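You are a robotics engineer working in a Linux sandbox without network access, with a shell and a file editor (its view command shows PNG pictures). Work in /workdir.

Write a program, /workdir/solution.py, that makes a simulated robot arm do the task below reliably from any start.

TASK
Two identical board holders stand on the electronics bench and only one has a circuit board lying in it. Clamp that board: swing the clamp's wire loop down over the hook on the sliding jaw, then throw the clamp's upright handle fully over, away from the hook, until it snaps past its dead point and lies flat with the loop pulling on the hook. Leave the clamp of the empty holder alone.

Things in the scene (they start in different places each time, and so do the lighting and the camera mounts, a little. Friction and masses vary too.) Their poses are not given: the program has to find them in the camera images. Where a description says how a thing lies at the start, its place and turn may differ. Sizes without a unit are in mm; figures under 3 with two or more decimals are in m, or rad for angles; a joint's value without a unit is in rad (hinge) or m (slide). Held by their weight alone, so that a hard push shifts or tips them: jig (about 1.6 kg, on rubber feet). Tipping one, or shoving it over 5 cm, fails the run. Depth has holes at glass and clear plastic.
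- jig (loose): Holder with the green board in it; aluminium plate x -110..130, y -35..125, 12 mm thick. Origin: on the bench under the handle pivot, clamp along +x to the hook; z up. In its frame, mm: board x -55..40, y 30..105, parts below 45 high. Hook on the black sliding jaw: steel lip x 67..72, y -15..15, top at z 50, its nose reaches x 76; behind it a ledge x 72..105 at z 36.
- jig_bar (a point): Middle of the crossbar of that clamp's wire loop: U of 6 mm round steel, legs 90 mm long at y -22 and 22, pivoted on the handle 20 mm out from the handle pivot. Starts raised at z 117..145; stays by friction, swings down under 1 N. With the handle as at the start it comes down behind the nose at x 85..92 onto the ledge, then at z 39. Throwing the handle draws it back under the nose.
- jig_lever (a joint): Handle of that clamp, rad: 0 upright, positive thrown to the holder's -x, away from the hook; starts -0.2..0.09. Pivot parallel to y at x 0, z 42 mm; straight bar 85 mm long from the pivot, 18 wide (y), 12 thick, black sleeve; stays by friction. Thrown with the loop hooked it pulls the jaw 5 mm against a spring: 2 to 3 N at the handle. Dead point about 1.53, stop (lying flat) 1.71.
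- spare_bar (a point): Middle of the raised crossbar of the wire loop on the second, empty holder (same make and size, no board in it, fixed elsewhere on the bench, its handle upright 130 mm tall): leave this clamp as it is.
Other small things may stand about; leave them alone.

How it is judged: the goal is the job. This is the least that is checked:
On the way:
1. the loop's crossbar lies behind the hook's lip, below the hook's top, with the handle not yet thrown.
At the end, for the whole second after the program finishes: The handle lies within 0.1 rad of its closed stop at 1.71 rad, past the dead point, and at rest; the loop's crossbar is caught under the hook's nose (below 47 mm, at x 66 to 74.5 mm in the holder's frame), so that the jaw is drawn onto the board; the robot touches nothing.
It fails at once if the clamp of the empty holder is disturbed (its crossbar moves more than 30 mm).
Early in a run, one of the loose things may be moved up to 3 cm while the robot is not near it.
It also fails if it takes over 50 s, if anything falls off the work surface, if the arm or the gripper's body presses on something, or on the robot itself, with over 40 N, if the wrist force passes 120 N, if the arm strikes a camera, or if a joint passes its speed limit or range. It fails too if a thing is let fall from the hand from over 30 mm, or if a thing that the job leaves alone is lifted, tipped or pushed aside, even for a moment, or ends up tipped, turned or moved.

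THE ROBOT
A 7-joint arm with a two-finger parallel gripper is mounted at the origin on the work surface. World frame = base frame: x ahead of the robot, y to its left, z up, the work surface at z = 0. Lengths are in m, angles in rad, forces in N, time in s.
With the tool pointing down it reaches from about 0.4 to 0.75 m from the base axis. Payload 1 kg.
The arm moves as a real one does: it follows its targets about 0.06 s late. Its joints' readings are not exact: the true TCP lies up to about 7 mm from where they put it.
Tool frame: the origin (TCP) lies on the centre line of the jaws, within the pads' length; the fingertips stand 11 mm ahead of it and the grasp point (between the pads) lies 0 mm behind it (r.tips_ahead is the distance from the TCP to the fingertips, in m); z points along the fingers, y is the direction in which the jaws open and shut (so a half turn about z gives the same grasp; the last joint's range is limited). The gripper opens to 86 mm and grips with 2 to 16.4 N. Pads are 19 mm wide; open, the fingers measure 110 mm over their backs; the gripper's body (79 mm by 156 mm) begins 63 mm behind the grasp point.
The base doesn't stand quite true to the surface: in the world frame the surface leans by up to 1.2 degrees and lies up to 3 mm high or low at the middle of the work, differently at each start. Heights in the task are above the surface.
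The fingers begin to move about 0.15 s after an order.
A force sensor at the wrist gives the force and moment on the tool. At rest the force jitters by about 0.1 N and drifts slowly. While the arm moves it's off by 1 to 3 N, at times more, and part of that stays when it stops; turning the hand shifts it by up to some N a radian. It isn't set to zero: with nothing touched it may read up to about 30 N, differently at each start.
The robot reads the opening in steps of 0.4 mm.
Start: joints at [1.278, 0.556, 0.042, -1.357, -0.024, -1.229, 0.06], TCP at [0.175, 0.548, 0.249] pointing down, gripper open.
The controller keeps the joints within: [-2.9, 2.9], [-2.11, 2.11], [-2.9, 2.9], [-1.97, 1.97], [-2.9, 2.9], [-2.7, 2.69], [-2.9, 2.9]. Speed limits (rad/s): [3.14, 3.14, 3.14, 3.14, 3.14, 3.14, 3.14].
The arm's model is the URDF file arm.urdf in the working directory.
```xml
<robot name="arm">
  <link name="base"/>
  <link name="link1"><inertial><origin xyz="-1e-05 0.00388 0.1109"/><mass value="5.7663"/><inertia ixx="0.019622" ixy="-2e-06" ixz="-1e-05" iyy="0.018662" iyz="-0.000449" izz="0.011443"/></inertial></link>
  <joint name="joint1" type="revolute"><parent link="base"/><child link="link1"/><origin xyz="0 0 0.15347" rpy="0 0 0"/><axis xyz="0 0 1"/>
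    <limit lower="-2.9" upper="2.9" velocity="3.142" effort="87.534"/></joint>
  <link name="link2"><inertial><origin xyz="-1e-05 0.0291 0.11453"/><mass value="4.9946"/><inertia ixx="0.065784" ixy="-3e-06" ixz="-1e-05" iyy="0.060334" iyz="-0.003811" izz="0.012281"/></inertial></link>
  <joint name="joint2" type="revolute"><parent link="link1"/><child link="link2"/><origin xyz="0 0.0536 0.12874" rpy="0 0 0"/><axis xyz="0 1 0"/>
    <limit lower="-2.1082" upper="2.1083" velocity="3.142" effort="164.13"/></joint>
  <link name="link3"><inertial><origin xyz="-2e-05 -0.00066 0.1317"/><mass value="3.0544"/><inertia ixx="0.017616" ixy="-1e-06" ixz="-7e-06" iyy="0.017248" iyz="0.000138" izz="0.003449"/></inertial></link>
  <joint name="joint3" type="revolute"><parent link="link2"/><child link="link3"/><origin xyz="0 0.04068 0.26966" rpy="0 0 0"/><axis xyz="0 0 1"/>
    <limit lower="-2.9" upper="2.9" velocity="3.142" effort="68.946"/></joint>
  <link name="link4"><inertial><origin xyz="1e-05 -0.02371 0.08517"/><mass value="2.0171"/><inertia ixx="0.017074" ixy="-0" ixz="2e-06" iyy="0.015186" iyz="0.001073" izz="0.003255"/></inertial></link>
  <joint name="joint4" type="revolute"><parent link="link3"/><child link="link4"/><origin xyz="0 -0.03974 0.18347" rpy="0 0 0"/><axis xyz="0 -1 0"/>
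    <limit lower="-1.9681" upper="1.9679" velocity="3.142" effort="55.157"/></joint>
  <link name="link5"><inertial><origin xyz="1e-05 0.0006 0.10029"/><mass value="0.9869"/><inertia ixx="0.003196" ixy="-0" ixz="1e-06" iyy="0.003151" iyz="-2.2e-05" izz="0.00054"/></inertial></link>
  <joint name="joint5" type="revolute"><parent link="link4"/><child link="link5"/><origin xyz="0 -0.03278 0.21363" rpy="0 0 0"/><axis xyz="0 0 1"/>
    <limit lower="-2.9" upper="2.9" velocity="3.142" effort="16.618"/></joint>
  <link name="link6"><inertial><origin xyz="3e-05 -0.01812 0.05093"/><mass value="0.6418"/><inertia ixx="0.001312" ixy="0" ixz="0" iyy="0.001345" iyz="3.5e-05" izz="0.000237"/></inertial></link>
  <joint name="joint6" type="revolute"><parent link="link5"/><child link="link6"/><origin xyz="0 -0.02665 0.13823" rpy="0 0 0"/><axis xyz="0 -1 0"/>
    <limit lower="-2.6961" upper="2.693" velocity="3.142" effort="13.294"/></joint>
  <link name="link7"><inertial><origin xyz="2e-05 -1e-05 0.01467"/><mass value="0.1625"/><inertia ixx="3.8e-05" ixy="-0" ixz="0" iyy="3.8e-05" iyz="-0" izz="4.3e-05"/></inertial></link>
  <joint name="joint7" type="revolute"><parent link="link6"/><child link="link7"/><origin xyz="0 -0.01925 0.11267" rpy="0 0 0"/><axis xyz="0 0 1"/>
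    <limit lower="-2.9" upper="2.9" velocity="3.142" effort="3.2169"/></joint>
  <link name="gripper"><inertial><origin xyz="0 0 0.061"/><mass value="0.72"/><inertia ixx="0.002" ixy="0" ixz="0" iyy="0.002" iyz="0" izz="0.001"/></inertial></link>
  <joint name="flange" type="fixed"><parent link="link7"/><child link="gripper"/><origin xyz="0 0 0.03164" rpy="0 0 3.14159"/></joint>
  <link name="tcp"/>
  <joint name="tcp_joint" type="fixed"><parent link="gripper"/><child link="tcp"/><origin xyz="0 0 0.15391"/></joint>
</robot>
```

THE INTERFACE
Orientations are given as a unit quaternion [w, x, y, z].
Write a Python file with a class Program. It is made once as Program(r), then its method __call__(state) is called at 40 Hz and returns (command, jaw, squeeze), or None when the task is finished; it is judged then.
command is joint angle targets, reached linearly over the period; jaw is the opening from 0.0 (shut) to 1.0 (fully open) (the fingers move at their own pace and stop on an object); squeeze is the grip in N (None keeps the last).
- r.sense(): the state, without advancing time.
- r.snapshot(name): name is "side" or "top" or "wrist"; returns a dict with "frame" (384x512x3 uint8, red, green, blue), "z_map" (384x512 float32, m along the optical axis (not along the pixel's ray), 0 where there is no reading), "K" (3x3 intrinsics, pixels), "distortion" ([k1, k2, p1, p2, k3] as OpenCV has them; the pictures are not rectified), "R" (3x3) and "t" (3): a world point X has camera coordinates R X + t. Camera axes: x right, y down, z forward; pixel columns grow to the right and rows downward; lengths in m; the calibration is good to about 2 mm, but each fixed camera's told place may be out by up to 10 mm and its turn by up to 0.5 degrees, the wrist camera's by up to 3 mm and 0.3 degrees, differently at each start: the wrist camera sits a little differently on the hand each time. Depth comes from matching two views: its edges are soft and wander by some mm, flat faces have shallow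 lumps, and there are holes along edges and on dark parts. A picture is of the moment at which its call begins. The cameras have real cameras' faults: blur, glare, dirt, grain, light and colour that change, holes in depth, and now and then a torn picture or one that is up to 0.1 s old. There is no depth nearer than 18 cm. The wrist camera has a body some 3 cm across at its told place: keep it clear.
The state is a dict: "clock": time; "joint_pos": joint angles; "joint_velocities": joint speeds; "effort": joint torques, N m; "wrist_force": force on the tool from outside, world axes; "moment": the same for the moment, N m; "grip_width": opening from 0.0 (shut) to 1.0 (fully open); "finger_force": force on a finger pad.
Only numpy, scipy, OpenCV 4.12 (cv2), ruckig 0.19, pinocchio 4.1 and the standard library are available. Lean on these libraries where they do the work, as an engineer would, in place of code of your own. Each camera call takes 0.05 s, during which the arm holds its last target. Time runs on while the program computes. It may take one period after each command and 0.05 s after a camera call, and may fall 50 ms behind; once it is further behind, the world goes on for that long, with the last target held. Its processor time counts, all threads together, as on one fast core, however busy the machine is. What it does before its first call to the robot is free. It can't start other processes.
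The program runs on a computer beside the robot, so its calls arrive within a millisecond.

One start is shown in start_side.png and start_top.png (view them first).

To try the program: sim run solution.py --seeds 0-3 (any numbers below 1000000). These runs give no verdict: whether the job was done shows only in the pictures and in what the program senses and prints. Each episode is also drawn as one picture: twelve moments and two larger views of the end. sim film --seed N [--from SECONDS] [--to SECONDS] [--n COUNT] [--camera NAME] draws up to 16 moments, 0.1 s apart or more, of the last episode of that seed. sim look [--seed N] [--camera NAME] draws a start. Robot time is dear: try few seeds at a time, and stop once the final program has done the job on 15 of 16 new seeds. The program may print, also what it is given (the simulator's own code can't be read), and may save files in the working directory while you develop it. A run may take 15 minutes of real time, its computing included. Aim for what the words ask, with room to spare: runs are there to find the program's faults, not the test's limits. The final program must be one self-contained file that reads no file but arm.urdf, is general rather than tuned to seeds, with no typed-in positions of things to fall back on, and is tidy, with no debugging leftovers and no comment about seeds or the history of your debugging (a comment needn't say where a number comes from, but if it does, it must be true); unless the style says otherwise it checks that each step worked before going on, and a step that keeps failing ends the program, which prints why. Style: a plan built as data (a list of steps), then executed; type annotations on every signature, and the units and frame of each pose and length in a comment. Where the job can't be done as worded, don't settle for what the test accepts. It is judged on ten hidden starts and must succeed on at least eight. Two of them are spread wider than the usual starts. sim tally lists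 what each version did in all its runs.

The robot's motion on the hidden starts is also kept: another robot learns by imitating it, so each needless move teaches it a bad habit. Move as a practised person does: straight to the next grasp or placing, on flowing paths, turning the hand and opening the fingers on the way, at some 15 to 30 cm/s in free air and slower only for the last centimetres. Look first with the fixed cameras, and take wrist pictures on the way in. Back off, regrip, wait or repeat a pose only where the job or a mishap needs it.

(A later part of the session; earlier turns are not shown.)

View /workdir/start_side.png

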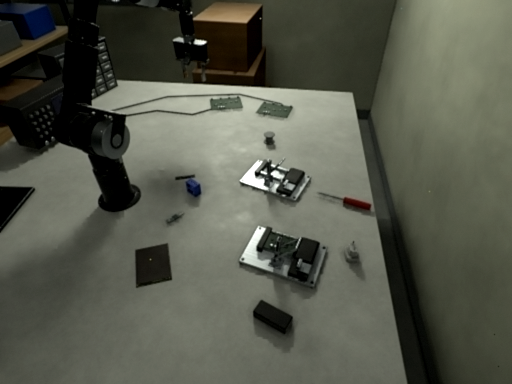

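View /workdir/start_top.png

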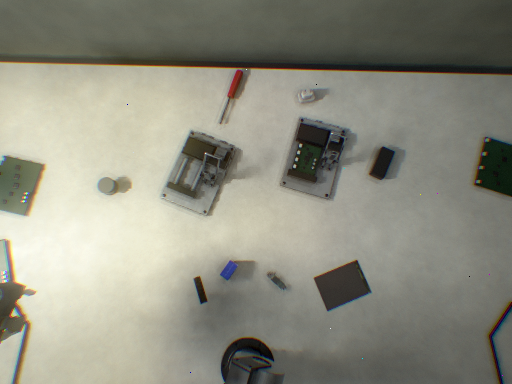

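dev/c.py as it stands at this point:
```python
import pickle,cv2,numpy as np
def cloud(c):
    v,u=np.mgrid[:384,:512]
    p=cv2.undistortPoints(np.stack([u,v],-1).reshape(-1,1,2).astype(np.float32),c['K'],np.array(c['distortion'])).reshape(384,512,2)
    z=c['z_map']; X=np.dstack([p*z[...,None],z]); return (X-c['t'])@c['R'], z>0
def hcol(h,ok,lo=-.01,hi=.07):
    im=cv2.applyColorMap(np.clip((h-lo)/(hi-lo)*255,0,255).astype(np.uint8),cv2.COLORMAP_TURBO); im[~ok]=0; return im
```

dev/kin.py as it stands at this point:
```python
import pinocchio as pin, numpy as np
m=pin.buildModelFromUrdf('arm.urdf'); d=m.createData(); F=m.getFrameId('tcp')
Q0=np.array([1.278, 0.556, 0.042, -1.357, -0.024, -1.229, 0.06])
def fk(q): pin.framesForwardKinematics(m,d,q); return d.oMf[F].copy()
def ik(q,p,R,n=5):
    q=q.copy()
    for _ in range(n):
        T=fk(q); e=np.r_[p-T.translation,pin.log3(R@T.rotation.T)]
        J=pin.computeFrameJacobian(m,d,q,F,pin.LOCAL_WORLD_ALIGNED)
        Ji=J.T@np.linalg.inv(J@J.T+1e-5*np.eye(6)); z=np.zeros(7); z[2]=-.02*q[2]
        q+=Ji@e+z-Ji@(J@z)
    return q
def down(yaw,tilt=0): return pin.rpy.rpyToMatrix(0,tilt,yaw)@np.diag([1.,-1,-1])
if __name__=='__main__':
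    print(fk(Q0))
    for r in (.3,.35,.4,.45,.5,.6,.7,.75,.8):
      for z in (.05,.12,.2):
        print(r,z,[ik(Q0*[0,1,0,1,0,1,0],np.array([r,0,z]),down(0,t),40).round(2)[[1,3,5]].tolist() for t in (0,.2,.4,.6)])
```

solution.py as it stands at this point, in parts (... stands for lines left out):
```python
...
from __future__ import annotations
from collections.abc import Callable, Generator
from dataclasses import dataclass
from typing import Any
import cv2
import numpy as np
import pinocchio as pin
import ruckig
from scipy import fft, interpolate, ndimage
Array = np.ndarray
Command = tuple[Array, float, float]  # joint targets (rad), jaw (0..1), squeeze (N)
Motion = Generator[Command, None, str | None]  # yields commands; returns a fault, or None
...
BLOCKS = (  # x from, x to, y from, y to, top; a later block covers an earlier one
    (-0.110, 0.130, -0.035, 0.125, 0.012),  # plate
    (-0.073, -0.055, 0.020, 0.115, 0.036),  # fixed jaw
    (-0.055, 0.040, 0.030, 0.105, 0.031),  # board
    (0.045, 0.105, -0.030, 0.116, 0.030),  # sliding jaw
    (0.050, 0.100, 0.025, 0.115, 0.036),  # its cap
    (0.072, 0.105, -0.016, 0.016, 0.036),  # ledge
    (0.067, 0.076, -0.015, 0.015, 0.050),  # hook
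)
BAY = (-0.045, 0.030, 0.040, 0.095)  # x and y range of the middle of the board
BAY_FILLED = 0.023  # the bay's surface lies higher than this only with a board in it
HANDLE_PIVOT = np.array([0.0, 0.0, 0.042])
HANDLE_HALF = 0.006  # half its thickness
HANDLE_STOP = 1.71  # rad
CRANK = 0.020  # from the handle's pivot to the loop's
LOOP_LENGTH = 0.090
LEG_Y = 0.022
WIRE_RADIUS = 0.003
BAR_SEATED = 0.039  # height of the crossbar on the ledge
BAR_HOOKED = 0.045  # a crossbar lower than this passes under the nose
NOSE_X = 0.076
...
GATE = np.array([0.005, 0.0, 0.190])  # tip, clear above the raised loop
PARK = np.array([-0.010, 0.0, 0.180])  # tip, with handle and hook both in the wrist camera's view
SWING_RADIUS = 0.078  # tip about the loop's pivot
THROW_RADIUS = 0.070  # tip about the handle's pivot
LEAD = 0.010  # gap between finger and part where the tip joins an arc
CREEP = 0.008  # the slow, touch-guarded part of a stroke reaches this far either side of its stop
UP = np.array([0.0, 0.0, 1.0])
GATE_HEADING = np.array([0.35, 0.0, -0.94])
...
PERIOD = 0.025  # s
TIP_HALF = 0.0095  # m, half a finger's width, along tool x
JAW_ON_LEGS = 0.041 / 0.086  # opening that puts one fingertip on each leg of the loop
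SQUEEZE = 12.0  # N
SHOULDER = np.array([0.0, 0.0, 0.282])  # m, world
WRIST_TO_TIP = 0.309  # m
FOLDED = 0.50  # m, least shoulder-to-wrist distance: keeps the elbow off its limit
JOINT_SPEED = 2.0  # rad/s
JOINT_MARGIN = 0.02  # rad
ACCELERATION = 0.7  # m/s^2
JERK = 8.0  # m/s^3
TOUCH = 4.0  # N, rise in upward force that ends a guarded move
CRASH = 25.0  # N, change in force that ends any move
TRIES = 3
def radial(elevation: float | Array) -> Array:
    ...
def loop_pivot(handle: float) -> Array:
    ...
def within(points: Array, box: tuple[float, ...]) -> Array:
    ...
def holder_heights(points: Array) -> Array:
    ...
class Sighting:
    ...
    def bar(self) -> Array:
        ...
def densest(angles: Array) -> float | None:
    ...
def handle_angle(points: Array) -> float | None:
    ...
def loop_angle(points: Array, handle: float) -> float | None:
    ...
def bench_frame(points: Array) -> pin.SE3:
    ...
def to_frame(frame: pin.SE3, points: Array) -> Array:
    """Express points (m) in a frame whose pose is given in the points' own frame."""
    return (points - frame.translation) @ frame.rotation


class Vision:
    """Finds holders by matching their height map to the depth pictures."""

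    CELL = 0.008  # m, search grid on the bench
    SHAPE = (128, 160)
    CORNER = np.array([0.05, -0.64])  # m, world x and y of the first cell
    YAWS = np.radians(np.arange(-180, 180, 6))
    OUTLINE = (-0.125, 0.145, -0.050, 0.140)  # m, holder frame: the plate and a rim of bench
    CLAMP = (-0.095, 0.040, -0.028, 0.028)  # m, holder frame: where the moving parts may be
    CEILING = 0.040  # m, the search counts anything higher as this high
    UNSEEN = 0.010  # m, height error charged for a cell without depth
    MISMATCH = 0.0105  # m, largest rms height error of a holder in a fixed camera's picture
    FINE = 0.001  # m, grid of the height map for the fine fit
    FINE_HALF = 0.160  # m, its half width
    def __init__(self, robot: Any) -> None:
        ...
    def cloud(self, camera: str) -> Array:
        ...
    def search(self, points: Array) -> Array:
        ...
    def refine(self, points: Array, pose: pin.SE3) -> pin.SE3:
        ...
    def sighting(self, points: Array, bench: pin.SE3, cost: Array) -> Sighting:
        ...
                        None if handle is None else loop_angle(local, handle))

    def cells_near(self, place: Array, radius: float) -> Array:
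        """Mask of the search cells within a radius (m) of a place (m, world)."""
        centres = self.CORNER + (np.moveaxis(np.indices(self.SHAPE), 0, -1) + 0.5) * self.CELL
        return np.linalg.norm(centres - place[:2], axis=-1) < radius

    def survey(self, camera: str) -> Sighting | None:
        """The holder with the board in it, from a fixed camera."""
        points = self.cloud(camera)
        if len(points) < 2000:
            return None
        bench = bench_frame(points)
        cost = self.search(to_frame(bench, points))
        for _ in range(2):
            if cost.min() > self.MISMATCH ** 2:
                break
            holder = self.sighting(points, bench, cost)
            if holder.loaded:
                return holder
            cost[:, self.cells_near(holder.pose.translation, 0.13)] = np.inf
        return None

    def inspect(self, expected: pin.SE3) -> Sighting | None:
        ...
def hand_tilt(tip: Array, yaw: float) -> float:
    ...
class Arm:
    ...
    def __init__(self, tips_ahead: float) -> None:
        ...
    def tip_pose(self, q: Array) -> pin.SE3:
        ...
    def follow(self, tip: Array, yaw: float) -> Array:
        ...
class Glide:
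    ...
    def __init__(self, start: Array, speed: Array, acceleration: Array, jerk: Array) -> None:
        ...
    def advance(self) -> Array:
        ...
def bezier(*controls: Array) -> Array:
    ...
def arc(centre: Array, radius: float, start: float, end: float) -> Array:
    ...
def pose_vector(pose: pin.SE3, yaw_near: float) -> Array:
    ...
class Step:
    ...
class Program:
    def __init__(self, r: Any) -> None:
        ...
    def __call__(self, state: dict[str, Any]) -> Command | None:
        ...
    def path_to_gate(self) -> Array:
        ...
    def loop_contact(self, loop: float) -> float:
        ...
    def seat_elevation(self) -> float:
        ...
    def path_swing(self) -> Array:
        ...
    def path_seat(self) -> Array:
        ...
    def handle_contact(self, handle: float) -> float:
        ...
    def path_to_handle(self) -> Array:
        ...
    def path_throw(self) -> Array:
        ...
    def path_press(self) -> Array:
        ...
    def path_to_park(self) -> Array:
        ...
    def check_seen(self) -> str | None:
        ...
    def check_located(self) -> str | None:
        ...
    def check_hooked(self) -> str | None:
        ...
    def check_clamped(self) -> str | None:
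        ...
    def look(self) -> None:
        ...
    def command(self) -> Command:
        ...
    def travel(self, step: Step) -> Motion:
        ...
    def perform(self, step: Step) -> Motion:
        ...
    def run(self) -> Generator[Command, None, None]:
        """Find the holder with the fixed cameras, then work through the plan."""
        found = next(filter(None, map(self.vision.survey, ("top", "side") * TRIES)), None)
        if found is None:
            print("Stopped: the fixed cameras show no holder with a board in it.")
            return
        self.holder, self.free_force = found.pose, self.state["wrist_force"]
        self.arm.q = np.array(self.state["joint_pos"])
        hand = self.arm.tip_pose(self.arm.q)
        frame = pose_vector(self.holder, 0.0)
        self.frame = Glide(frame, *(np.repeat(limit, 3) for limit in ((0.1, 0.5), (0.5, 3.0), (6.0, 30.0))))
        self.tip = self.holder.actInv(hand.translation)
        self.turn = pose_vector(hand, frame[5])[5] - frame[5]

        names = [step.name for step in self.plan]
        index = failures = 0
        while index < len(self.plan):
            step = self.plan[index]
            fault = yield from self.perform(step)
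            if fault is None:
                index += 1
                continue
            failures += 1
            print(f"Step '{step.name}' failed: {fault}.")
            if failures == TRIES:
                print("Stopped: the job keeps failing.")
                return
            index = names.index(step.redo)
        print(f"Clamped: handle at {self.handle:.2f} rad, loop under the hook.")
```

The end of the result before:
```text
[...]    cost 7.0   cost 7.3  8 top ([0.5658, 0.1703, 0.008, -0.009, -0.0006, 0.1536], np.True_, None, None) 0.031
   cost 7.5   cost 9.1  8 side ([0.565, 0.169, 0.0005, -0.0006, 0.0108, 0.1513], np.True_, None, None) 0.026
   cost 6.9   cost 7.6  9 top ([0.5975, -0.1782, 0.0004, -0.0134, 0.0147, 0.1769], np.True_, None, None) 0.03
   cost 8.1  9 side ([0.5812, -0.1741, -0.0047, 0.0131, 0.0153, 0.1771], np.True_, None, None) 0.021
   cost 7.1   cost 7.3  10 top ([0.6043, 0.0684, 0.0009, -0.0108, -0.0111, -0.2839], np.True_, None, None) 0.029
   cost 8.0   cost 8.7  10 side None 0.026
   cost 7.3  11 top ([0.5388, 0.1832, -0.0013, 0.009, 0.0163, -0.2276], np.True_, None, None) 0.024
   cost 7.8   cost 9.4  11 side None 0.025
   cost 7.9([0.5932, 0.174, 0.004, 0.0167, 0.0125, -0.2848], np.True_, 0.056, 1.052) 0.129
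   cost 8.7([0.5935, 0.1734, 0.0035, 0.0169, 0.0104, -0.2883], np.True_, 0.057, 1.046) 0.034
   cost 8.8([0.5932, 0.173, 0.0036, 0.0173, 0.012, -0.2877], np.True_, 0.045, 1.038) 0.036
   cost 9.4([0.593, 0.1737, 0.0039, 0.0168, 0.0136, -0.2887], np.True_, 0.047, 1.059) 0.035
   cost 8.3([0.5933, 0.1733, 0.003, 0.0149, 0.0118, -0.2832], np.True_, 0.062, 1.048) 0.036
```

```bash
cd /workdir; python - <<'E'
s=open('solution.py').read()
s=s.replace('''    def survey(self, camera: str) -> Sighting | None:
        """The holder with the board in it, from a fixed camera."""
        points = self.cloud(camera)''','''    def survey(self) -> Sighting | None:
        """The holder with the board in it, from the top camera."""
        points = self.cloud("top")''')
s=s.replace('''next(filter(None, map(self.vision.survey, ("top", "side") * TRIES)), None)''','''next(filter(None, (self.vision.survey() for _ in range(2 * TRIES))), None)''')
s=s.replace("with the fixed cameras, then","with the top camera, then").replace("the fixed cameras show no","the top camera shows no").replace("in a fixed camera's picture","in the top camera's picture")
open('solution.py','w').write(s)
E
cat > dev/wrap.py <<'E'
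import pickle as _pk, time as _t
_P=Program
class _R:
    def __init__(s,r): s.r=r; s.tips_ahead=r.tips_ahead; s.shots=[]
    def snapshot(s,n):
        c=s.r.snapshot(n); s.shots.append((n,c)); return c
class Program(_P):
    def __init__(s,r):
        s.R=_R(r); s.log=[]; s.cur=''; super().__init__(s.R)
    def look(s):
        t=_t.process_time(); super().look(); h=s.sightings[-1]
        print(f"  {s.state['clock']:.2f} look v={s.speed:.2f} cpu={_t.process_time()-t:.3f}", None if h is None else (pose_vector(h.pose,0).round(4).tolist(),h.handle and round(h.handle,3),h.loop and round(h.loop,3),h.loop and (h.bar*1e3).round(1).tolist()))
    def perform(s,step):
        s.cur=step.name
        if not s.log: print('  top',pose_vector(s.holder,0).round(4).tolist())
        f=yield from super().perform(step)
        if step.touch or f: print(f"  {s.state['clock']:.2f} {step.name} cmd",(s.tip*1e3).round(1),'meas',(s.holder.actInv(s.arm.tip_pose(s.state['joint_pos']).translation)*1e3).round(1),f)
        return f
    def __call__(s,st):
        c=super().__call__(st)
        s.log.append((st,s.cur,s.tip.copy(),s.holder.actInv(s.arm.tip_pose(st['joint_pos']).translation),s.arm.q.copy()))
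        if c is None: _pk.dump((s.log,s.R.shots),open(f'data/r{_t.time():.2f}.pkl','wb'))
        return c
E
cat > dev/run.sh <<'E'
cd /workdir; cat solution.py dev/wrap.py > dev/logged.py; sim run dev/logged.py --seeds $1
E
cat > dev/tr.py <<'E'
import pickle,glob,sys,numpy as np
np.set_printoptions(precision=1,suppress=True,linewidth=160,floatmode='fixed')
L,_=pickle.load(open(sorted(glob.glob('data/r*.pkl'))[int(sys.argv[1])],'rb')); f0=L[0][0]['wrist_force']
for st,n,c,m,q in L[::int(sys.argv[3])]:
    if st['clock']>=float(sys.argv[2]): print(f"{st['clock']:.3f} {n[:14]:14}",c*1e3,m*1e3,st['wrist_force']-f0,f"{st['grip_width']:.2f} q4 {q[3]:.2f}")
E
sh dev/run.sh 0; python dev/tr.py -1 0 2
```

```text
seed 0: ran (9.15 s)
  peaks (forces smoothed over 0.04 s; joint_speed as a share of its limit): {'wrist_N': 8.46, 'joint_speed': 0.23}
  printed:
      top [0.6025, 0.1843, 0.0174, 0.0169, -0.0012, -0.3116]
      2.02 look v=0.28 cpu=0.048 ([0.5897, 0.1904, 0.0031, 0.0156, 0.0137, -0.2843], 0.081, 1.056, [42.7, 0.0, 140.3])
      2.42 look v=0.17 cpu=0.043 ([0.5907, 0.1902, 0.0039, 0.0152, 0.0106, -0.2833], 0.077, 1.057, [42.7, 0.0, 140.3])
      4.33 seat the loop cmd [74.6  0.  44.8] meas [75.1  0.3 46.4] None
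      4.97 look v=0.13 cpu=0.043 ([0.5931, 0.1718, 0.0033, 0.0156, 0.0109, -0.2894], 0.047, -0.259, [86.1, 0.0, 38.9])
      6.67 press the handle home cmd [-69.6   0.   34.5] meas [-70.2   0.6  35.9] None
      7.80 look v=-0.00 cpu=0.078 ([0.5895, 0.174, 0.0038, 0.0151, 0.0118, -0.2895], 1.719, 0.018, [70.2, 0.0, 40.7])
    Clamped: handle at 1.72 rad, loop under the hook.
seed 0 drawn, picture: /workdir/pics/film_15_0.png
1 run
0.000 reach over the [-519.0  218.5  217.7] [-519.0  218.5  217.7] [0.0 0.0 0.0] 1.00 q4 -1.36
0.100 reach over the [-518.5  218.5  217.7] [-519.1  218.5  217.8] [-0.1 -0.0  0.1] 1.00 q4 -1.36
0.150 reach over the [-516.5  218.5  217.7] [-519.4  218.5  217.8] [-0.1  0.1  0.0] 1.00 q4 -1.36
0.200 reach over the [-512.8  218.5  217.7] [-519.5  218.5  217.8] [-0.3  0.1 -0.0] 1.00 q4 -1.36
0.250 reach over the [-507.3  218.6  217.7] [-519.1  218.5  217.8] [-0.8  0.2 -0.1] 0.96 q4 -1.36
0.300 reach over the [-500.1  218.5  217.8] [-516.4  218.8  217.9] [-1.7  0.6  0.1] 0.87 q4 -1.35
0.350 reach over the [-491.1  218.3  217.8] [-509.5  219.1  218.5] [-1.1  1.9  0.6] 0.77 q4 -1.35
0.400 reach over the [-480.4  218.0  217.9] [-499.5  219.1  219.3] [-1.6  0.3  0.6] 0.66 q4 -1.35
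0.450 reach over the [-468.0  217.4  218.0] [-488.0  219.0  220.0] [0.0 0.4 0.7] 0.56 q4 -1.35
0.500 reach over the [-454.3  216.4  218.1] [-475.8  218.8  220.9] [-0.6  0.4  0.3] 0.50 q4 -1.34
0.550 reach over the [-440.4  215.2  218.4] [-462.6  218.3  222.1] [-0.7  0.7 -1.0] 0.49 q4 -1.34
0.600 reach over the [-426.5  213.6  218.6] [-448.2  217.4  222.8] [-1.2  0.2  0.2] 0.48 q4 -1.34
0.650 reach over the [-412.6  211.8  218.9] [-433.3  215.7  222.9] [-0.3  1.4  0.1] 0.48 q4 -1.33
0.700 reach over the [-398.8  209.7  219.2] [-418.8  213.7  223.1] [-0.8 -0.1  0.0] 0.48 q4 -1.33
0.750 reach over the [-385.0  207.2  219.6] [-405.0  211.7  223.4] [-1.6 -0.9  0.7] 0.48 q4 -1.32
0.800 reach over the [-371.3  204.5  220.0] [-391.5  209.6  223.8] [-0.6  0.4 -0.7] 0.48 q4 -1.31
0.850 reach over the [-357.6  201.5  220.4] [-377.8  207.0  224.1] [ 0.2 -1.0  0.2] 0.48 q4 -1.31
0.900 reach over the [-344.0  198.2  220.9] [-364.0  204.1  224.5] [-0.5 -0.7 -0.4] 0.48 q4 -1.30
0.950 reach over the [-330.5  194.6  221.4] [-350.3  200.9  224.9] [-0.3 -0.9 -0.8] 0.48 q4 -1.29
1.000 reach over the [-317.0  190.7  221.9] [-336.7  197.4  225.4] [ 0.6  0.3 -0.8] 0.48 q4 -1.29
1.050 reach over the [-303.7  186.6  222.4] [-323.3  193.7  225.9] [0.3 0.3 0.4] 0.48 q4 -1.28
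1.100 reach over the [-290.4  182.1  223.0] [-309.9  189.7  226.4] [ 0.5 -0.1 -0.3] 0.48 q4 -1.27
1.150 reach over the [-277.2  177.4  223.5] [-296.6  185.4  226.8] [ 1.0  0.1 -0.0] 0.48 q4 -1.26
1.200 reach over the [-264.2  172.4  224.1] [-283.4  180.8  227.4] [ 1.4  0.9 -0.4] 0.48 q4 -1.26
1.250 reach over the [-251.2  167.1  224.6] [-270.3  176.0  227.9] [ 0.1 -0.0  0.0] 0.48 q4 -1.25
1.300 reach over the [-238.4  161.6  225.2] [-257.3  170.8  228.4] [-0.8 -0.5 -0.3] 0.48 q4 -1.24
1.350 reach over the [-225.6  155.8  225.7] [-244.4  165.4  229.0] [ 0.0  0.8 -1.6] 0.48 q4 -1.23
1.400 reach over the [-213.0  149.8  226.2] [-231.7  159.8  229.5] [ 0.6  1.1 -0.6] 0.48 q4 -1.22
1.450 reach over the [-200.5  143.5  226.7] [-219.0  153.9  230.0] [ 0.6 -1.6 -0.1] 0.48 q4 -1.22
1.500 reach over the [-188.2  136.9  227.2] [-206.5  147.7  230.5] [ 1.1  0.5 -0.1] 0.48 q4 -1.21
1.550 reach over the [-175.9  130.2  227.6] [-194.0  141.3  230.9] [0.5 0.3 0.3] 0.48 q4 -1.20
1.600 reach over the [-163.8  123.2  227.9] [-181.7  134.6  231.3] [0.8 0.4 0.5] 0.48 q4 -1.19
1.650 reach over the [-151.8  115.9  228.2] [-169.6  127.8  231.7] [1.0 0.1 1.1] 0.48 q4 -1.19
1.700 reach over the [-140.0  108.5  228.4] [-157.5  120.6  232.0] [ 0.7 -0.5 -0.1] 0.48 q4 -1.18
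1.750 reach over the [-128.3  100.8  228.5] [-145.6  113.3  232.2] [ 0.7  0.1 -0.3] 0.48 q4 -1.17
1.800 reach over the [-116.7   92.9  228.5] [-133.8  105.7  232.3] [-0.0 -0.1 -0.3] 0.48 q4 -1.16
1.850 reach over the [-105.2   84.9  228.3] [-122.1   98.0  232.4] [ 1.4 -1.1 -0.5] 0.48 q4 -1.16
1.900 reach over the [-93.9  76.6 228.0] [-110.6   90.0  232.3] [ 1.3 -1.1  0.1] 0.48 q4 -1.15
1.950 reach over the [-82.8  68.2 227.4] [-99.2  81.8 232.0] [ 2.1 -0.9 -0.5] 0.48 q4 -1.14
2.000 reach over the [-71.7  59.6 226.5] [-87.9  73.5 231.6] [ 0.9 -1.1  0.3] 0.48 q4 -1.14
2.100 reach over the [-60.9  50.9 225.4] [-54.5  54.8 243.7] [ 3.2 -3.9  0.7] 0.48 q4 -1.13
2.150 reach over the [-50.1  42.1 223.8] [-52.2  51.0 243.1] [-1.4 -1.6 -0.5] 0.48 q4 -1.13
2.200 reach over the [-39.5  33.2 221.6] [-46.7  50.4 242.3] [-0.3  2.2  1.1] 0.48 q4 -1.13
2.250 reach over the [-29.1  24.4 218.6] [-37.2  41.0 239.4] [0.9 0.5 1.1] 0.48 q4 -1.14
2.300 reach over the [-19.6  16.4 214.8] [-24.4  28.1 235.7] [ 1.3 -0.9  1.1] 0.48 q4 -1.15
2.350 reach over the [-11.6   9.9 210.3] [-13.9  17.3 231.0] [ 1.8 -2.8  0.5] 0.48 q4 -1.16
2.400 reach over the [ -5.1   5.0 205.2] [ -8.1  10.4 224.1] [ 0.9 -2.2 -0.1] 0.48 q4 -1.17
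2.500 reach over the [ -0.3   1.9 199.8] [ -1.6   1.4 208.6] [ 1.2 -2.4 -1.8] 0.48 q4 -1.17
2.550 reach over the [  2.9   0.4 194.7] [ -0.6   0.4 205.7] [-0.9 -2.2 -0.1] 0.48 q4 -1.17
2.600 reach over the [  5.0   0.0 190.0] [  3.2   3.6 202.6] [ 1.4 -0.4  1.6] 0.48 q4 -1.17
2.650 swing the loop [  6.7  -0.0 185.3] [  4.7   2.6 196.0] [ 0.8 -0.8  0.2] 0.48 q4 -1.17
2.700 swing the loop [  7.8  -0.0 179.9] [  6.6   0.4 189.2] [ 0.7 -0.9 -1.2] 0.48 q4 -1.17
2.750 swing the loop [  8.5  -0.0 173.1] [  8.6  -0.3 183.8] [ 1.3 -1.0 -0.6] 0.48 q4 -1.18
2.800 swing the loop [  8.7  -0.0 165.7] [  9.6   0.4 178.3] [ 1.5 -1.2 -0.0] 0.48 q4 -1.19
2.850 swing the loop [  8.6  -0.0 158.2] [  9.7   1.3 171.1] [ 1.3 -1.5  1.0] 0.48 q4 -1.20
2.900 swing the loop [  8.9  -0.0 150.7] [  8.8   1.4 162.7] [ 1.0 -1.5  0.2] 0.48 q4 -1.21
2.950 swing the loop [ 10.6  -0.0 143.4] [  8.3   1.2 154.7] [ 0.9 -1.0  0.1] 0.48 q4 -1.21
3.000 swing the loop [ 15.6  -0.0 138.2] [  8.8   1.4 147.5] [-0.3 -2.2  0.2] 0.48 q4 -1.20
3.050 swing the loop [ 22.8   0.0 136.0] [ 10.5   1.9 140.8] [ 0.4 -1.1  0.9] 0.48 q4 -1.18
3.100 swing the loop [ 29.8   0.0 133.4] [ 13.8   1.4 134.6] [-0.9  0.2 -0.6] 0.48 q4 -1.16
3.150 swing the loop [ 36.5   0.0 130.0] [ 22.4   0.8 130.8] [ 1.2 -0.3 -1.0] 0.48 q4 -1.14
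3.200 swing the loop [ 42.9   0.0 126.1] [ 31.3  -1.2 129.0] [ 0.4 -2.0  0.2] 0.48 q4 -1.13
3.250 swing the loop [ 48.8   0.0 121.5] [ 39.4  -2.1 126.4] [ 1.6 -1.8  1.5] 0.48 q4 -1.11
3.300 swing the loop [ 54.3   0.0 116.4] [ 45.5  -1.9 122.0] [ 1.0 -1.7  0.3] 0.48 q4 -1.10
3.350 swing the loop [ 59.3   0.0 110.8] [ 50.6  -1.4 116.6] [ 0.4 -1.8  0.4] 0.48 q4 -1.08
3.400 swing the loop [ 63.7   0.0 104.7] [ 55.5  -1.1 111.0] [ 0.3 -1.4  0.5] 0.48 q4 -1.07
3.450 swing the loop [67.5  0.0 98.2] [ 60.0  -1.4 105.4] [ 0.6 -1.0  0.7] 0.48 q4 -1.07
3.500 swing the loop [70.7  0.0 91.4] [64.3 -1.8 99.6] [ 1.1 -0.9 -0.4] 0.48 q4 -1.06
3.550 swing the loop [73.2  0.0 84.4] [68.5 -1.5 93.2] [ 1.5 -1.8 -0.5] 0.48 q4 -1.06
3.600 swing the loop [75.0  0.0 77.1] [71.5 -1.3 86.5] [ 0.5 -1.0 -0.7] 0.48 q4 -1.05
3.650 swing the loop [76.1  0.0 70.0] [73.7 -0.9 79.4] [ 0.5 -1.2 -0.4] 0.48 q4 -1.06
3.700 swing the loop [76.4  0.0 63.9] [75.1 -0.6 72.2] [ 0.9 -1.5  0.1] 0.48 q4 -1.06
3.750 swing the loop [76.4  0.0 59.6] [76.1 -0.2 65.5] [ 0.6 -1.2 -0.8] 0.48 q4 -1.06
3.800 swing the loop [76.3  0.0 56.9] [77.3  0.8 60.7] [ 1.2 -1.3 -0.4] 0.48 q4 -1.06
3.850 swing the loop [76.2  0.0 55.4] [77.6  1.4 58.0] [ 1.2 -1.1 -0.3] 0.48 q4 -1.07
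3.900 seat the loop  [76.1  0.0 54.6] [77.3  1.6 56.5] [ 0.7 -1.2 -0.5] 0.48 q4 -1.07
3.950 seat the loop  [76.0  0.0 53.4] [77.2  1.7 55.8] [ 0.7 -0.8 -0.2] 0.48 q4 -1.07
4.000 seat the loop  [75.9  0.0 52.2] [77.2  1.5 55.3] [ 0.3 -0.8  0.1] 0.48 q4 -1.07
4.050 seat the loop  [75.7  0.0 50.9] [77.3  1.2 54.6] [ 0.8 -1.0  0.3] 0.48 q4 -1.07
4.100 seat the loop  [75.5  0.0 49.7] [77.1  0.9 53.4] [ 0.9 -1.3  0.3] 0.48 q4 -1.07
4.150 seat the loop  [75.3  0.0 48.5] [76.5  0.6 51.5] [ 0.8 -1.3 -0.1] 0.48 q4 -1.08
4.200 seat the loop  [75.1  0.0 47.2] [75.8  0.5 49.7] [ 0.9 -1.3  0.2] 0.48 q4 -1.08
4.250 seat the loop  [74.8  0.0 46.0] [75.4  0.4 48.2] [ 0.8 -1.3  0.2] 0.48 q4 -1.08
4.300 seat the loop  [74.6  0.0 44.8] [75.2  0.3 46.9] [ 0.9 -1.1  0.2] 0.48 q4 -1.08
4.350 reach for the  [74.6  0.0 44.9] [75.2  0.3 46.5] [ 0.1 -1.0  2.8] 0.48 q4 -1.08
4.400 reach for the  [74.5  0.0 46.1] [75.2  0.3 46.5] [-0.4 -0.8  4.5] 0.48 q4 -1.08
4.450 reach for the  [74.4  0.0 48.9] [75.2  0.3 46.5] [-0.3 -0.7  4.6] 0.48 q4 -1.08
4.500 reach for the  [73.7  0.0 53.5] [75.2  0.3 46.4] [-0.1 -0.5  5.3] 0.48 q4 -1.08
4.550 reach for the  [72.1  0.0 59.6] [74.9  0.2 46.7] [ 3.4 -0.5 -0.4] 0.48 q4 -1.08
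4.600 reach for the  [69.3  0.0 66.7] [70.9 -1.5 48.2] [ 1.0 -0.6 -1.8] 0.48 q4 -1.09
4.650 reach for the  [65.4  0.0 73.7] [68.2 -2.9 53.9] [ 0.8 -1.2 -2.0] 0.43 q4 -1.10
4.700 reach for the  [60.8  0.0 80.2] [67.4 -3.1 63.6] [ 0.9 -2.6 -0.1] 0.35 q4 -1.11
4.750 reach for the  [55.5  0.0 86.2] [65.1 -2.4 73.9] [ 0.8 -2.4  1.2] 0.25 q4 -1.13
4.800 reach for the  [49.8  0.0 91.8] [60.7 -1.1 82.2] [ 1.0 -1.8  0.2] 0.14 q4 -1.15
4.850 reach for the  [43.6  0.0 96.8] [54.4  0.1 88.4] [ 1.2 -1.6 -0.0] 0.05 q4 -1.16
4.900 reach for the  [ 37.0   0.0 101.3] [47.4  0.5 93.5] [ 1.4 -1.2  0.3] 0.02 q4 -1.18
4.950 reach for the  [ 30.6   0.0 104.8] [40.4 -0.3 98.2] [ 0.9 -1.0  0.1] 0.01 q4 -1.20
5.050 reach for the  [ 25.4   0.0 107.2] [ 21.7  17.6 106.9] [-2.1 -1.5  1.1] 0.00 q4 -1.22
5.100 reach for the  [ 21.2   0.0 108.7] [ 22.0  20.1 107.7] [3.7 0.6 0.0] 0.00 q4 -1.23
5.150 throw the hand [ 17.4   0.0 109.8] [ 15.9  16.2 107.0] [-1.8 -2.1 -1.9] 0.00 q4 -1.25
5.200 throw the hand [ 12.9   0.0 110.8] [ 12.1  14.3 108.0] [ 0.3 -1.8 -0.7] 0.00 q4 -1.26
5.250 throw the hand [  7.1   0.0 111.6] [ 10.9  13.8 109.6] [ 2.9 -1.2 -0.3] 0.00 q4 -1.28
5.300 throw the hand [ -0.1   0.0 112.0] [  7.5  11.0 111.0] [ 3.2 -0.4 -0.4] 0.00 q4 -1.31
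5.350 throw the hand [ -7.6   0.0 111.6] [  3.0   6.6 111.9] [ 2.8 -0.5  0.6] 0.00 q4 -1.34
5.400 throw the hand [-15.0   0.0 110.4] [ -2.7   2.5 112.5] [ 1.8 -0.5 -0.8] 0.00 q4 -1.36
5.450 throw the hand [-22.2   0.0 108.4] [ -9.0   0.0 112.3] [ 1.9 -1.4  0.5] 0.00 q4 -1.38
5.500 throw the hand [-29.2   0.0 105.6] [-15.8  -0.8 110.9] [ 1.5 -1.9  0.1] 0.00 q4 -1.41
5.550 throw the hand [-35.8   0.0 102.1] [-23.1  -0.8 108.5] [ 1.9 -1.3  0.9] 0.00 q4 -1.43
5.600 throw the hand [-42.0   0.0  98.0] [-30.3  -0.7 105.3] [ 1.5 -1.6  0.5] 0.00 q4 -1.45
5.650 throw the hand [-47.8   0.0  93.1] [-36.8  -0.5 101.6] [ 1.3 -1.8  0.6] 0.00 q4 -1.47
5.700 throw the hand [-53.0   0.0  87.7] [-42.1  -0.4  97.4] [ 2.4 -2.5  0.9] 0.00 q4 -1.49
5.750 throw the hand [-57.6   0.0  81.8] [-46.9  -0.5  92.8] [ 2.9 -2.8  1.2] 0.00 q4 -1.51
5.800 throw the hand [-61.5   0.0  75.4] [-51.4  -0.6  87.5] [ 3.4 -2.7  0.8] 0.00 q4 -1.52
5.850 throw the hand [-64.7   0.0  68.7] [-55.7  -0.4  82.6] [ 2.7 -2.6  0.3] 0.00 q4 -1.54
5.900 throw the hand [-67.1   0.0  61.9] [-58.6  -0.2  78.6] [ 2.1 -3.5  2.3] 0.00 q4 -1.55
5.950 throw the hand [-68.6   0.0  56.0] [-61.2  -0.3  73.2] [ 1.9 -2.0  3.2] 0.00 q4 -1.56
6.000 throw the hand [-69.3   0.0  51.8] [-64.1  -0.5  66.2] [ 1.3 -0.3  2.1] 0.00 q4 -1.56
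6.050 throw the hand [-69.6   0.0  49.2] [-65.9  -0.8  60.1] [ 0.5 -0.2  1.1] 0.00 q4 -1.56
6.100 throw the hand [-69.8   0.0  47.7] [-66.9  -0.9  55.5] [0.6 0.3 1.1] 0.00 q4 -1.56
6.150 press the hand [-69.8   0.0  47.0] [-67.6  -0.9  52.1] [ 0.6 -0.6  0.6] 0.00 q4 -1.57
6.200 press the hand [-69.9   0.0  45.7] [-68.1  -0.7  50.1] [ 1.1 -1.7  0.6] 0.00 q4 -1.57
6.250 press the hand [-70.0   0.0  44.5] [-68.5  -0.3  48.9] [ 0.6 -2.0  0.8] 0.00 q4 -1.57
6.300 press the hand [-70.0   0.0  43.2] [-69.1   0.4  47.4] [ 0.5 -2.0  0.8] 0.00 q4 -1.57
6.350 press the hand [-70.0   0.0  42.0] [-69.9   1.3  45.5] [ 0.8 -1.5  0.8] 0.00 q4 -1.57
6.400 press the hand [-70.0   0.0  40.7] [-70.7   1.9  43.6] [ 0.7 -1.2  0.1] 0.00 q4 -1.57
6.450 press the hand [-70.0   0.0  39.5] [-70.9   1.9  42.0] [ 0.8 -0.9  0.3] 0.00 q4 -1.57
6.500 press the hand [-69.9   0.0  38.2] [-70.9   1.8  40.5] [ 0.3 -0.8  0.2] 0.00 q4 -1.57
6.550 press the hand [-69.8   0.0  37.0] [-70.8   1.4  39.0] [ 0.3 -1.3  0.1] 0.00 q4 -1.57
6.600 press the hand [-69.7   0.0  35.7] [-70.6   1.0  37.6] [ 0.5 -1.2 -0.0] 0.00 q4 -1.57
6.650 press the hand [-69.6   0.0  34.5] [-70.3   0.6  36.3] [ 0.9 -1.2 -0.0] 0.00 q4 -1.58
6.700 withdraw       [-69.6   0.0  34.6] [-70.2   0.6  35.9] [-1.1 -0.4  5.9] 0.00 q4 -1.58
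6.750 withdraw       [-69.6   0.0  35.8] [-70.2   0.6  35.8] [-1.8 -0.6  7.8] 0.00 q4 -1.58
6.800 withdraw       [-69.5   0.0  38.6] [-70.2   0.6  35.8] [-2.3 -0.2  8.2] 0.00 q4 -1.57
6.850 withdraw       [-69.2   0.0  43.2] [-70.2   0.5  35.8] [-1.3 -0.1  7.8] 0.00 q4 -1.57
6.900 withdraw       [-68.4   0.0  49.5] [-70.4   0.4  36.3] [2.1 0.3 0.2] 0.00 q4 -1.57
6.950 withdraw       [-67.0   0.0  57.5] [-73.3  -2.6  38.6] [ 0.3 -0.9 -1.1] 0.00 q4 -1.56
7.000 withdraw       [-64.7   0.0  67.0] [-74.4  -5.0  44.8] [-0.9 -1.5 -1.2] 0.00 q4 -1.55
7.050 withdraw       [-61.6   0.0  77.3] [-71.1  -4.2  54.5] [ 0.7 -1.6  0.1] 0.00 q4 -1.53
7.100 withdraw       [-57.9   0.0  87.7] [-67.4  -3.3  65.5] [ 1.0 -0.5  0.7] 0.00 q4 -1.52
7.150 withdraw       [-53.8   0.0  97.9] [-63.8  -3.0  76.4] [ 1.1 -0.1  1.2] 0.00 q4 -1.50
7.200 withdraw       [-49.4   0.0 108.0] [-59.6  -2.9  86.9] [ 0.2 -1.0  0.3] 0.00 q4 -1.48
7.250 withdraw       [-44.8   0.0 118.0] [-55.2  -3.0  97.2] [ 0.3 -0.6 -0.7] 0.00 q4 -1.46
7.300 withdraw       [-39.9   0.0 127.8] [-50.6  -3.1 107.1] [ 0.5 -1.1 -0.3] 0.00 q4 -1.43
7.350 withdraw       [-34.7   0.0 137.6] [-45.8  -3.0 116.9] [ 1.4 -1.2  0.7] 0.00 q4 -1.41
7.400 withdraw       [-29.5   0.0 147.2] [-40.8  -3.0 126.6] [ 0.4 -0.6  0.9] 0.00 q4 -1.38
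7.450 withdraw       [-24.3   0.0 156.2] [-35.6  -2.9 136.1] [0.2 0.1 0.0] 0.00 q4 -1.36
7.500 withdraw       [-19.8   0.0 163.9] [-30.0  -2.9 145.5] [ 0.5 -0.8  0.4] 0.00 q4 -1.34
7.550 withdraw       [-16.1   0.0 170.1] [-24.5  -2.8 154.2] [ 1.6 -0.8  0.2] 0.00 q4 -1.32
7.600 withdraw       [-13.3   0.0 174.7] [-19.7  -3.0 161.5] [ 1.1 -1.0  0.1] 0.00 q4 -1.30
7.650 withdraw       [-11.3   0.0 177.9] [-16.2  -3.1 166.9] [ 0.5 -1.5  0.3] 0.00 q4 -1.29
7.700 withdraw       [-10.3   0.0 179.5] [-13.9  -3.1 170.7] [ 0.8 -0.9 -0.1] 0.00 q4 -1.29
7.750 withdraw       [-10.0   0.0 180.0] [-12.3  -2.7 173.6] [ 0.5 -1.0  0.3] 0.00 q4 -1.29
7.800 withdraw       [-10.0   0.0 180.0] [ -7.4  -3.3 175.1] [ 1.2 -0.8  0.3] 0.00 q4 -1.29
```

View /workdir/pics/film_15_0.png

```bash
cd /workdir; cat > dev/sh.py <<'E'
from c import *
import glob,sys
from kin import *
np.set_printoptions(precision=1,suppress=True)
L,S=pickle.load(open(sorted(glob.glob('data/r*.pkl'))[int(sys.argv[1])],'rb'))
W=[c for n,c in S if n=='wrist']
cv2.imwrite('pics/a.png',np.vstack([np.hstack([c['frame'][...,::-1] for c in W]),np.hstack([hcol(cloud(c)[0][...,2],cloud(c)[1],-.01,.15) for c in W])]))
for c in W:
    C=-c['R'].T@c['t']; d=[(np.linalg.norm(fk(l[0]['joint_pos']).act(np.array([.0837,-.0022,-.1348]))-C)*1e3,l[0]['clock']) for l in L]; print(np.round(min(d),3).tolist())
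E
python dev/sh.py -1
```

View /workdir/pics/a.png

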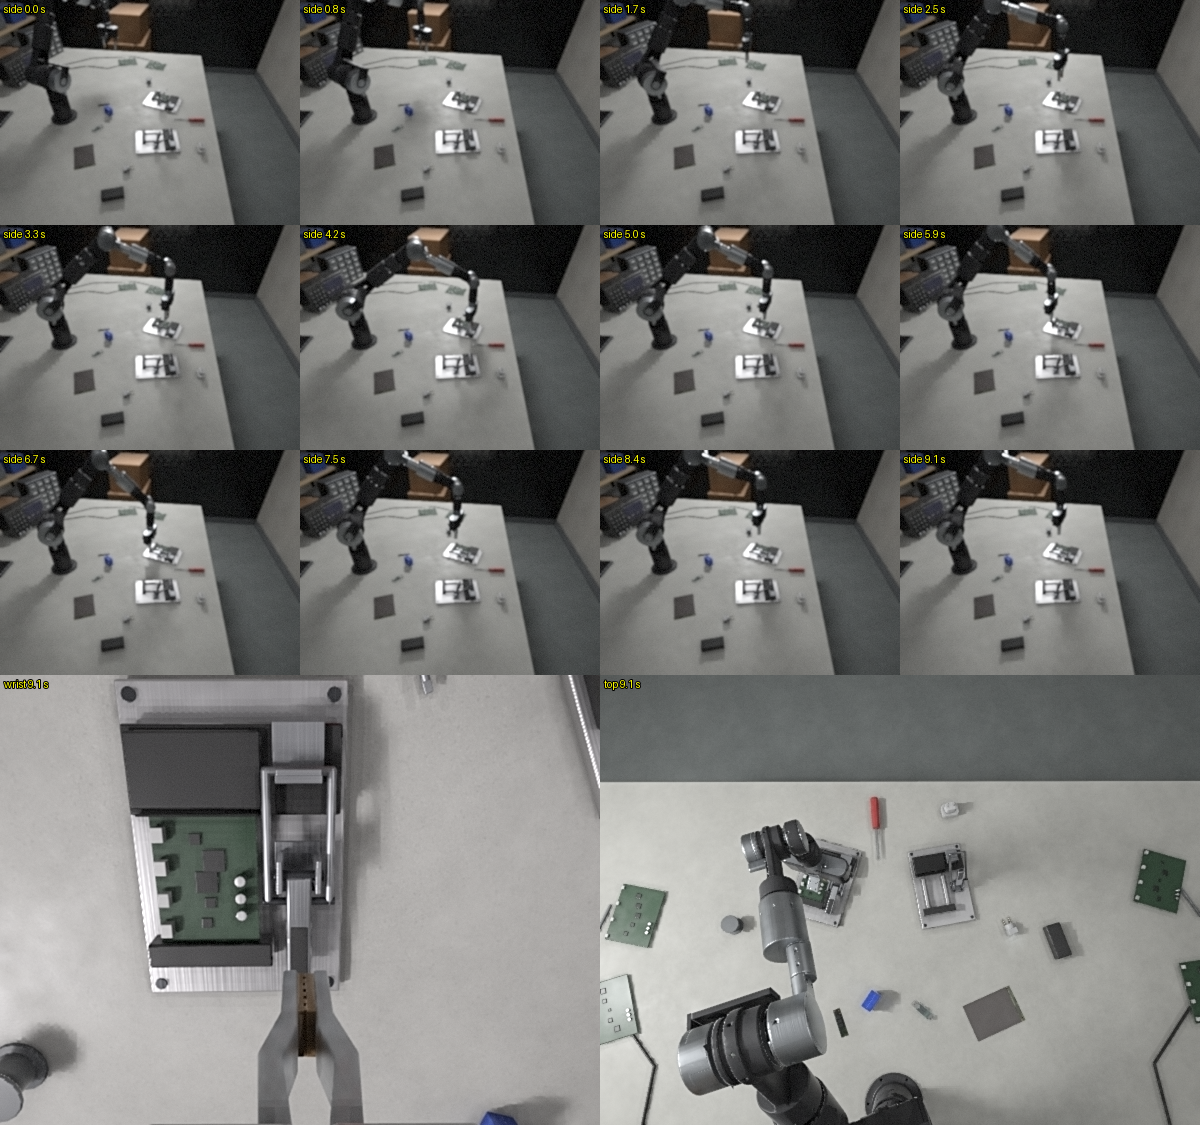

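```text
[0.125, 2.025]
[0.138, 2.425]
[0.107, 4.975]
[0.118, 7.8]
```

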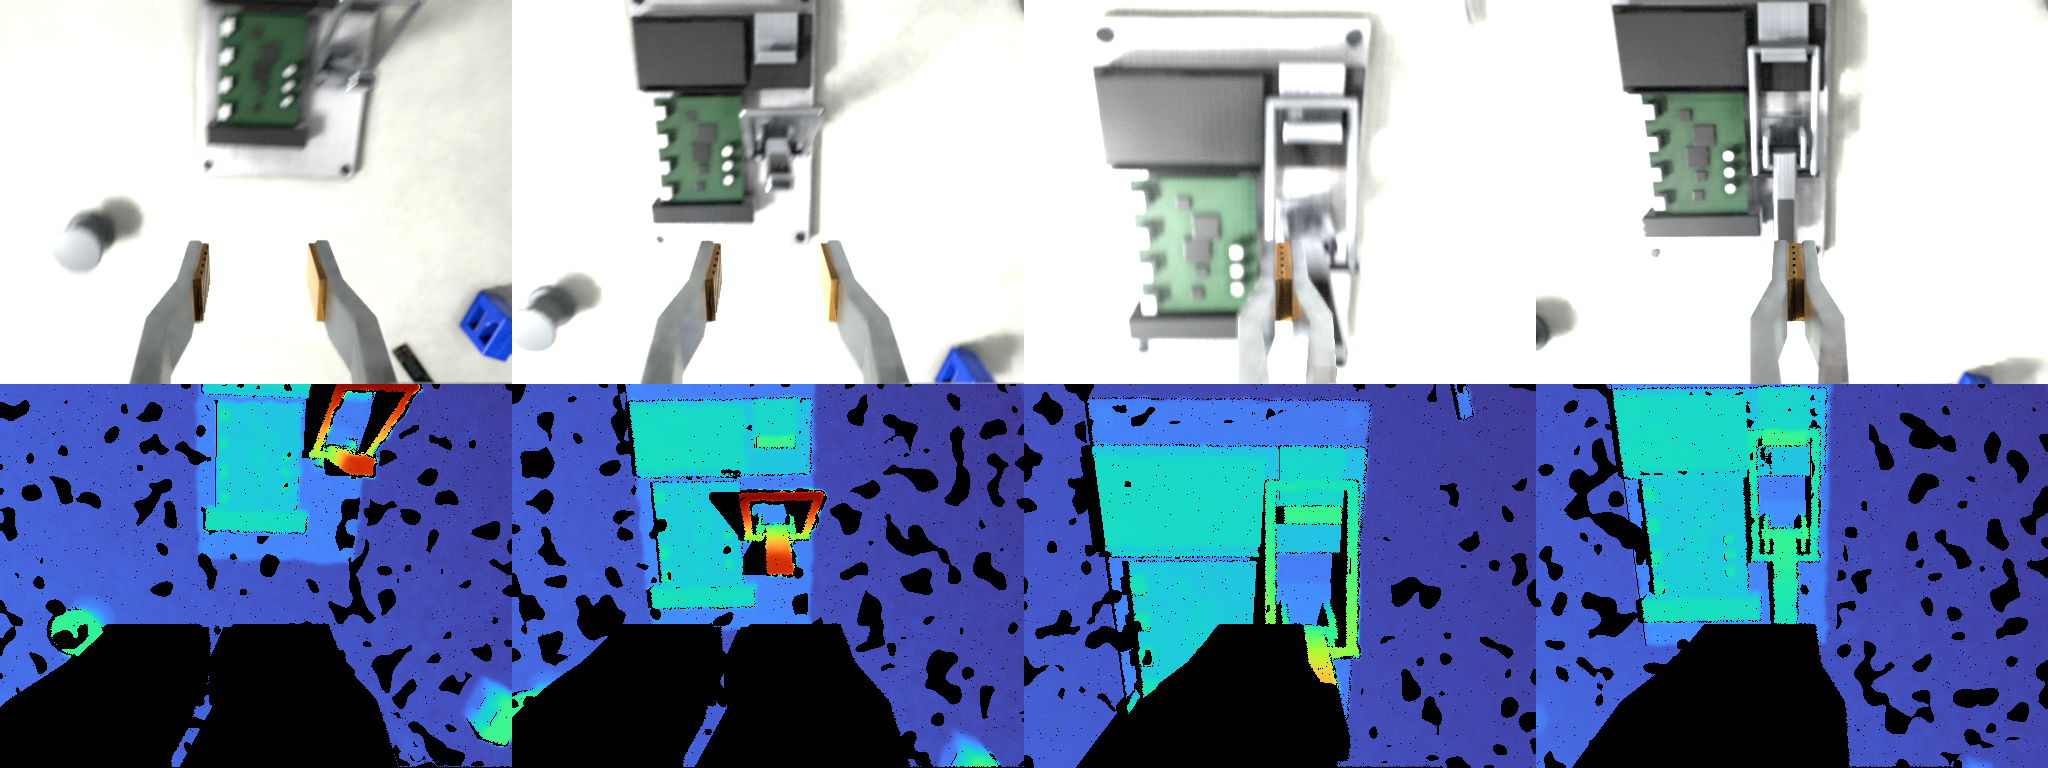

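```bash
cd /workdir; sim film --seed 0 --from 2.0 --to 4.4 --n 16 --camera wrist
```

```text
picture: /workdir/pics/part_0_0.png
```

View /workdir/pics/part_0_0.png

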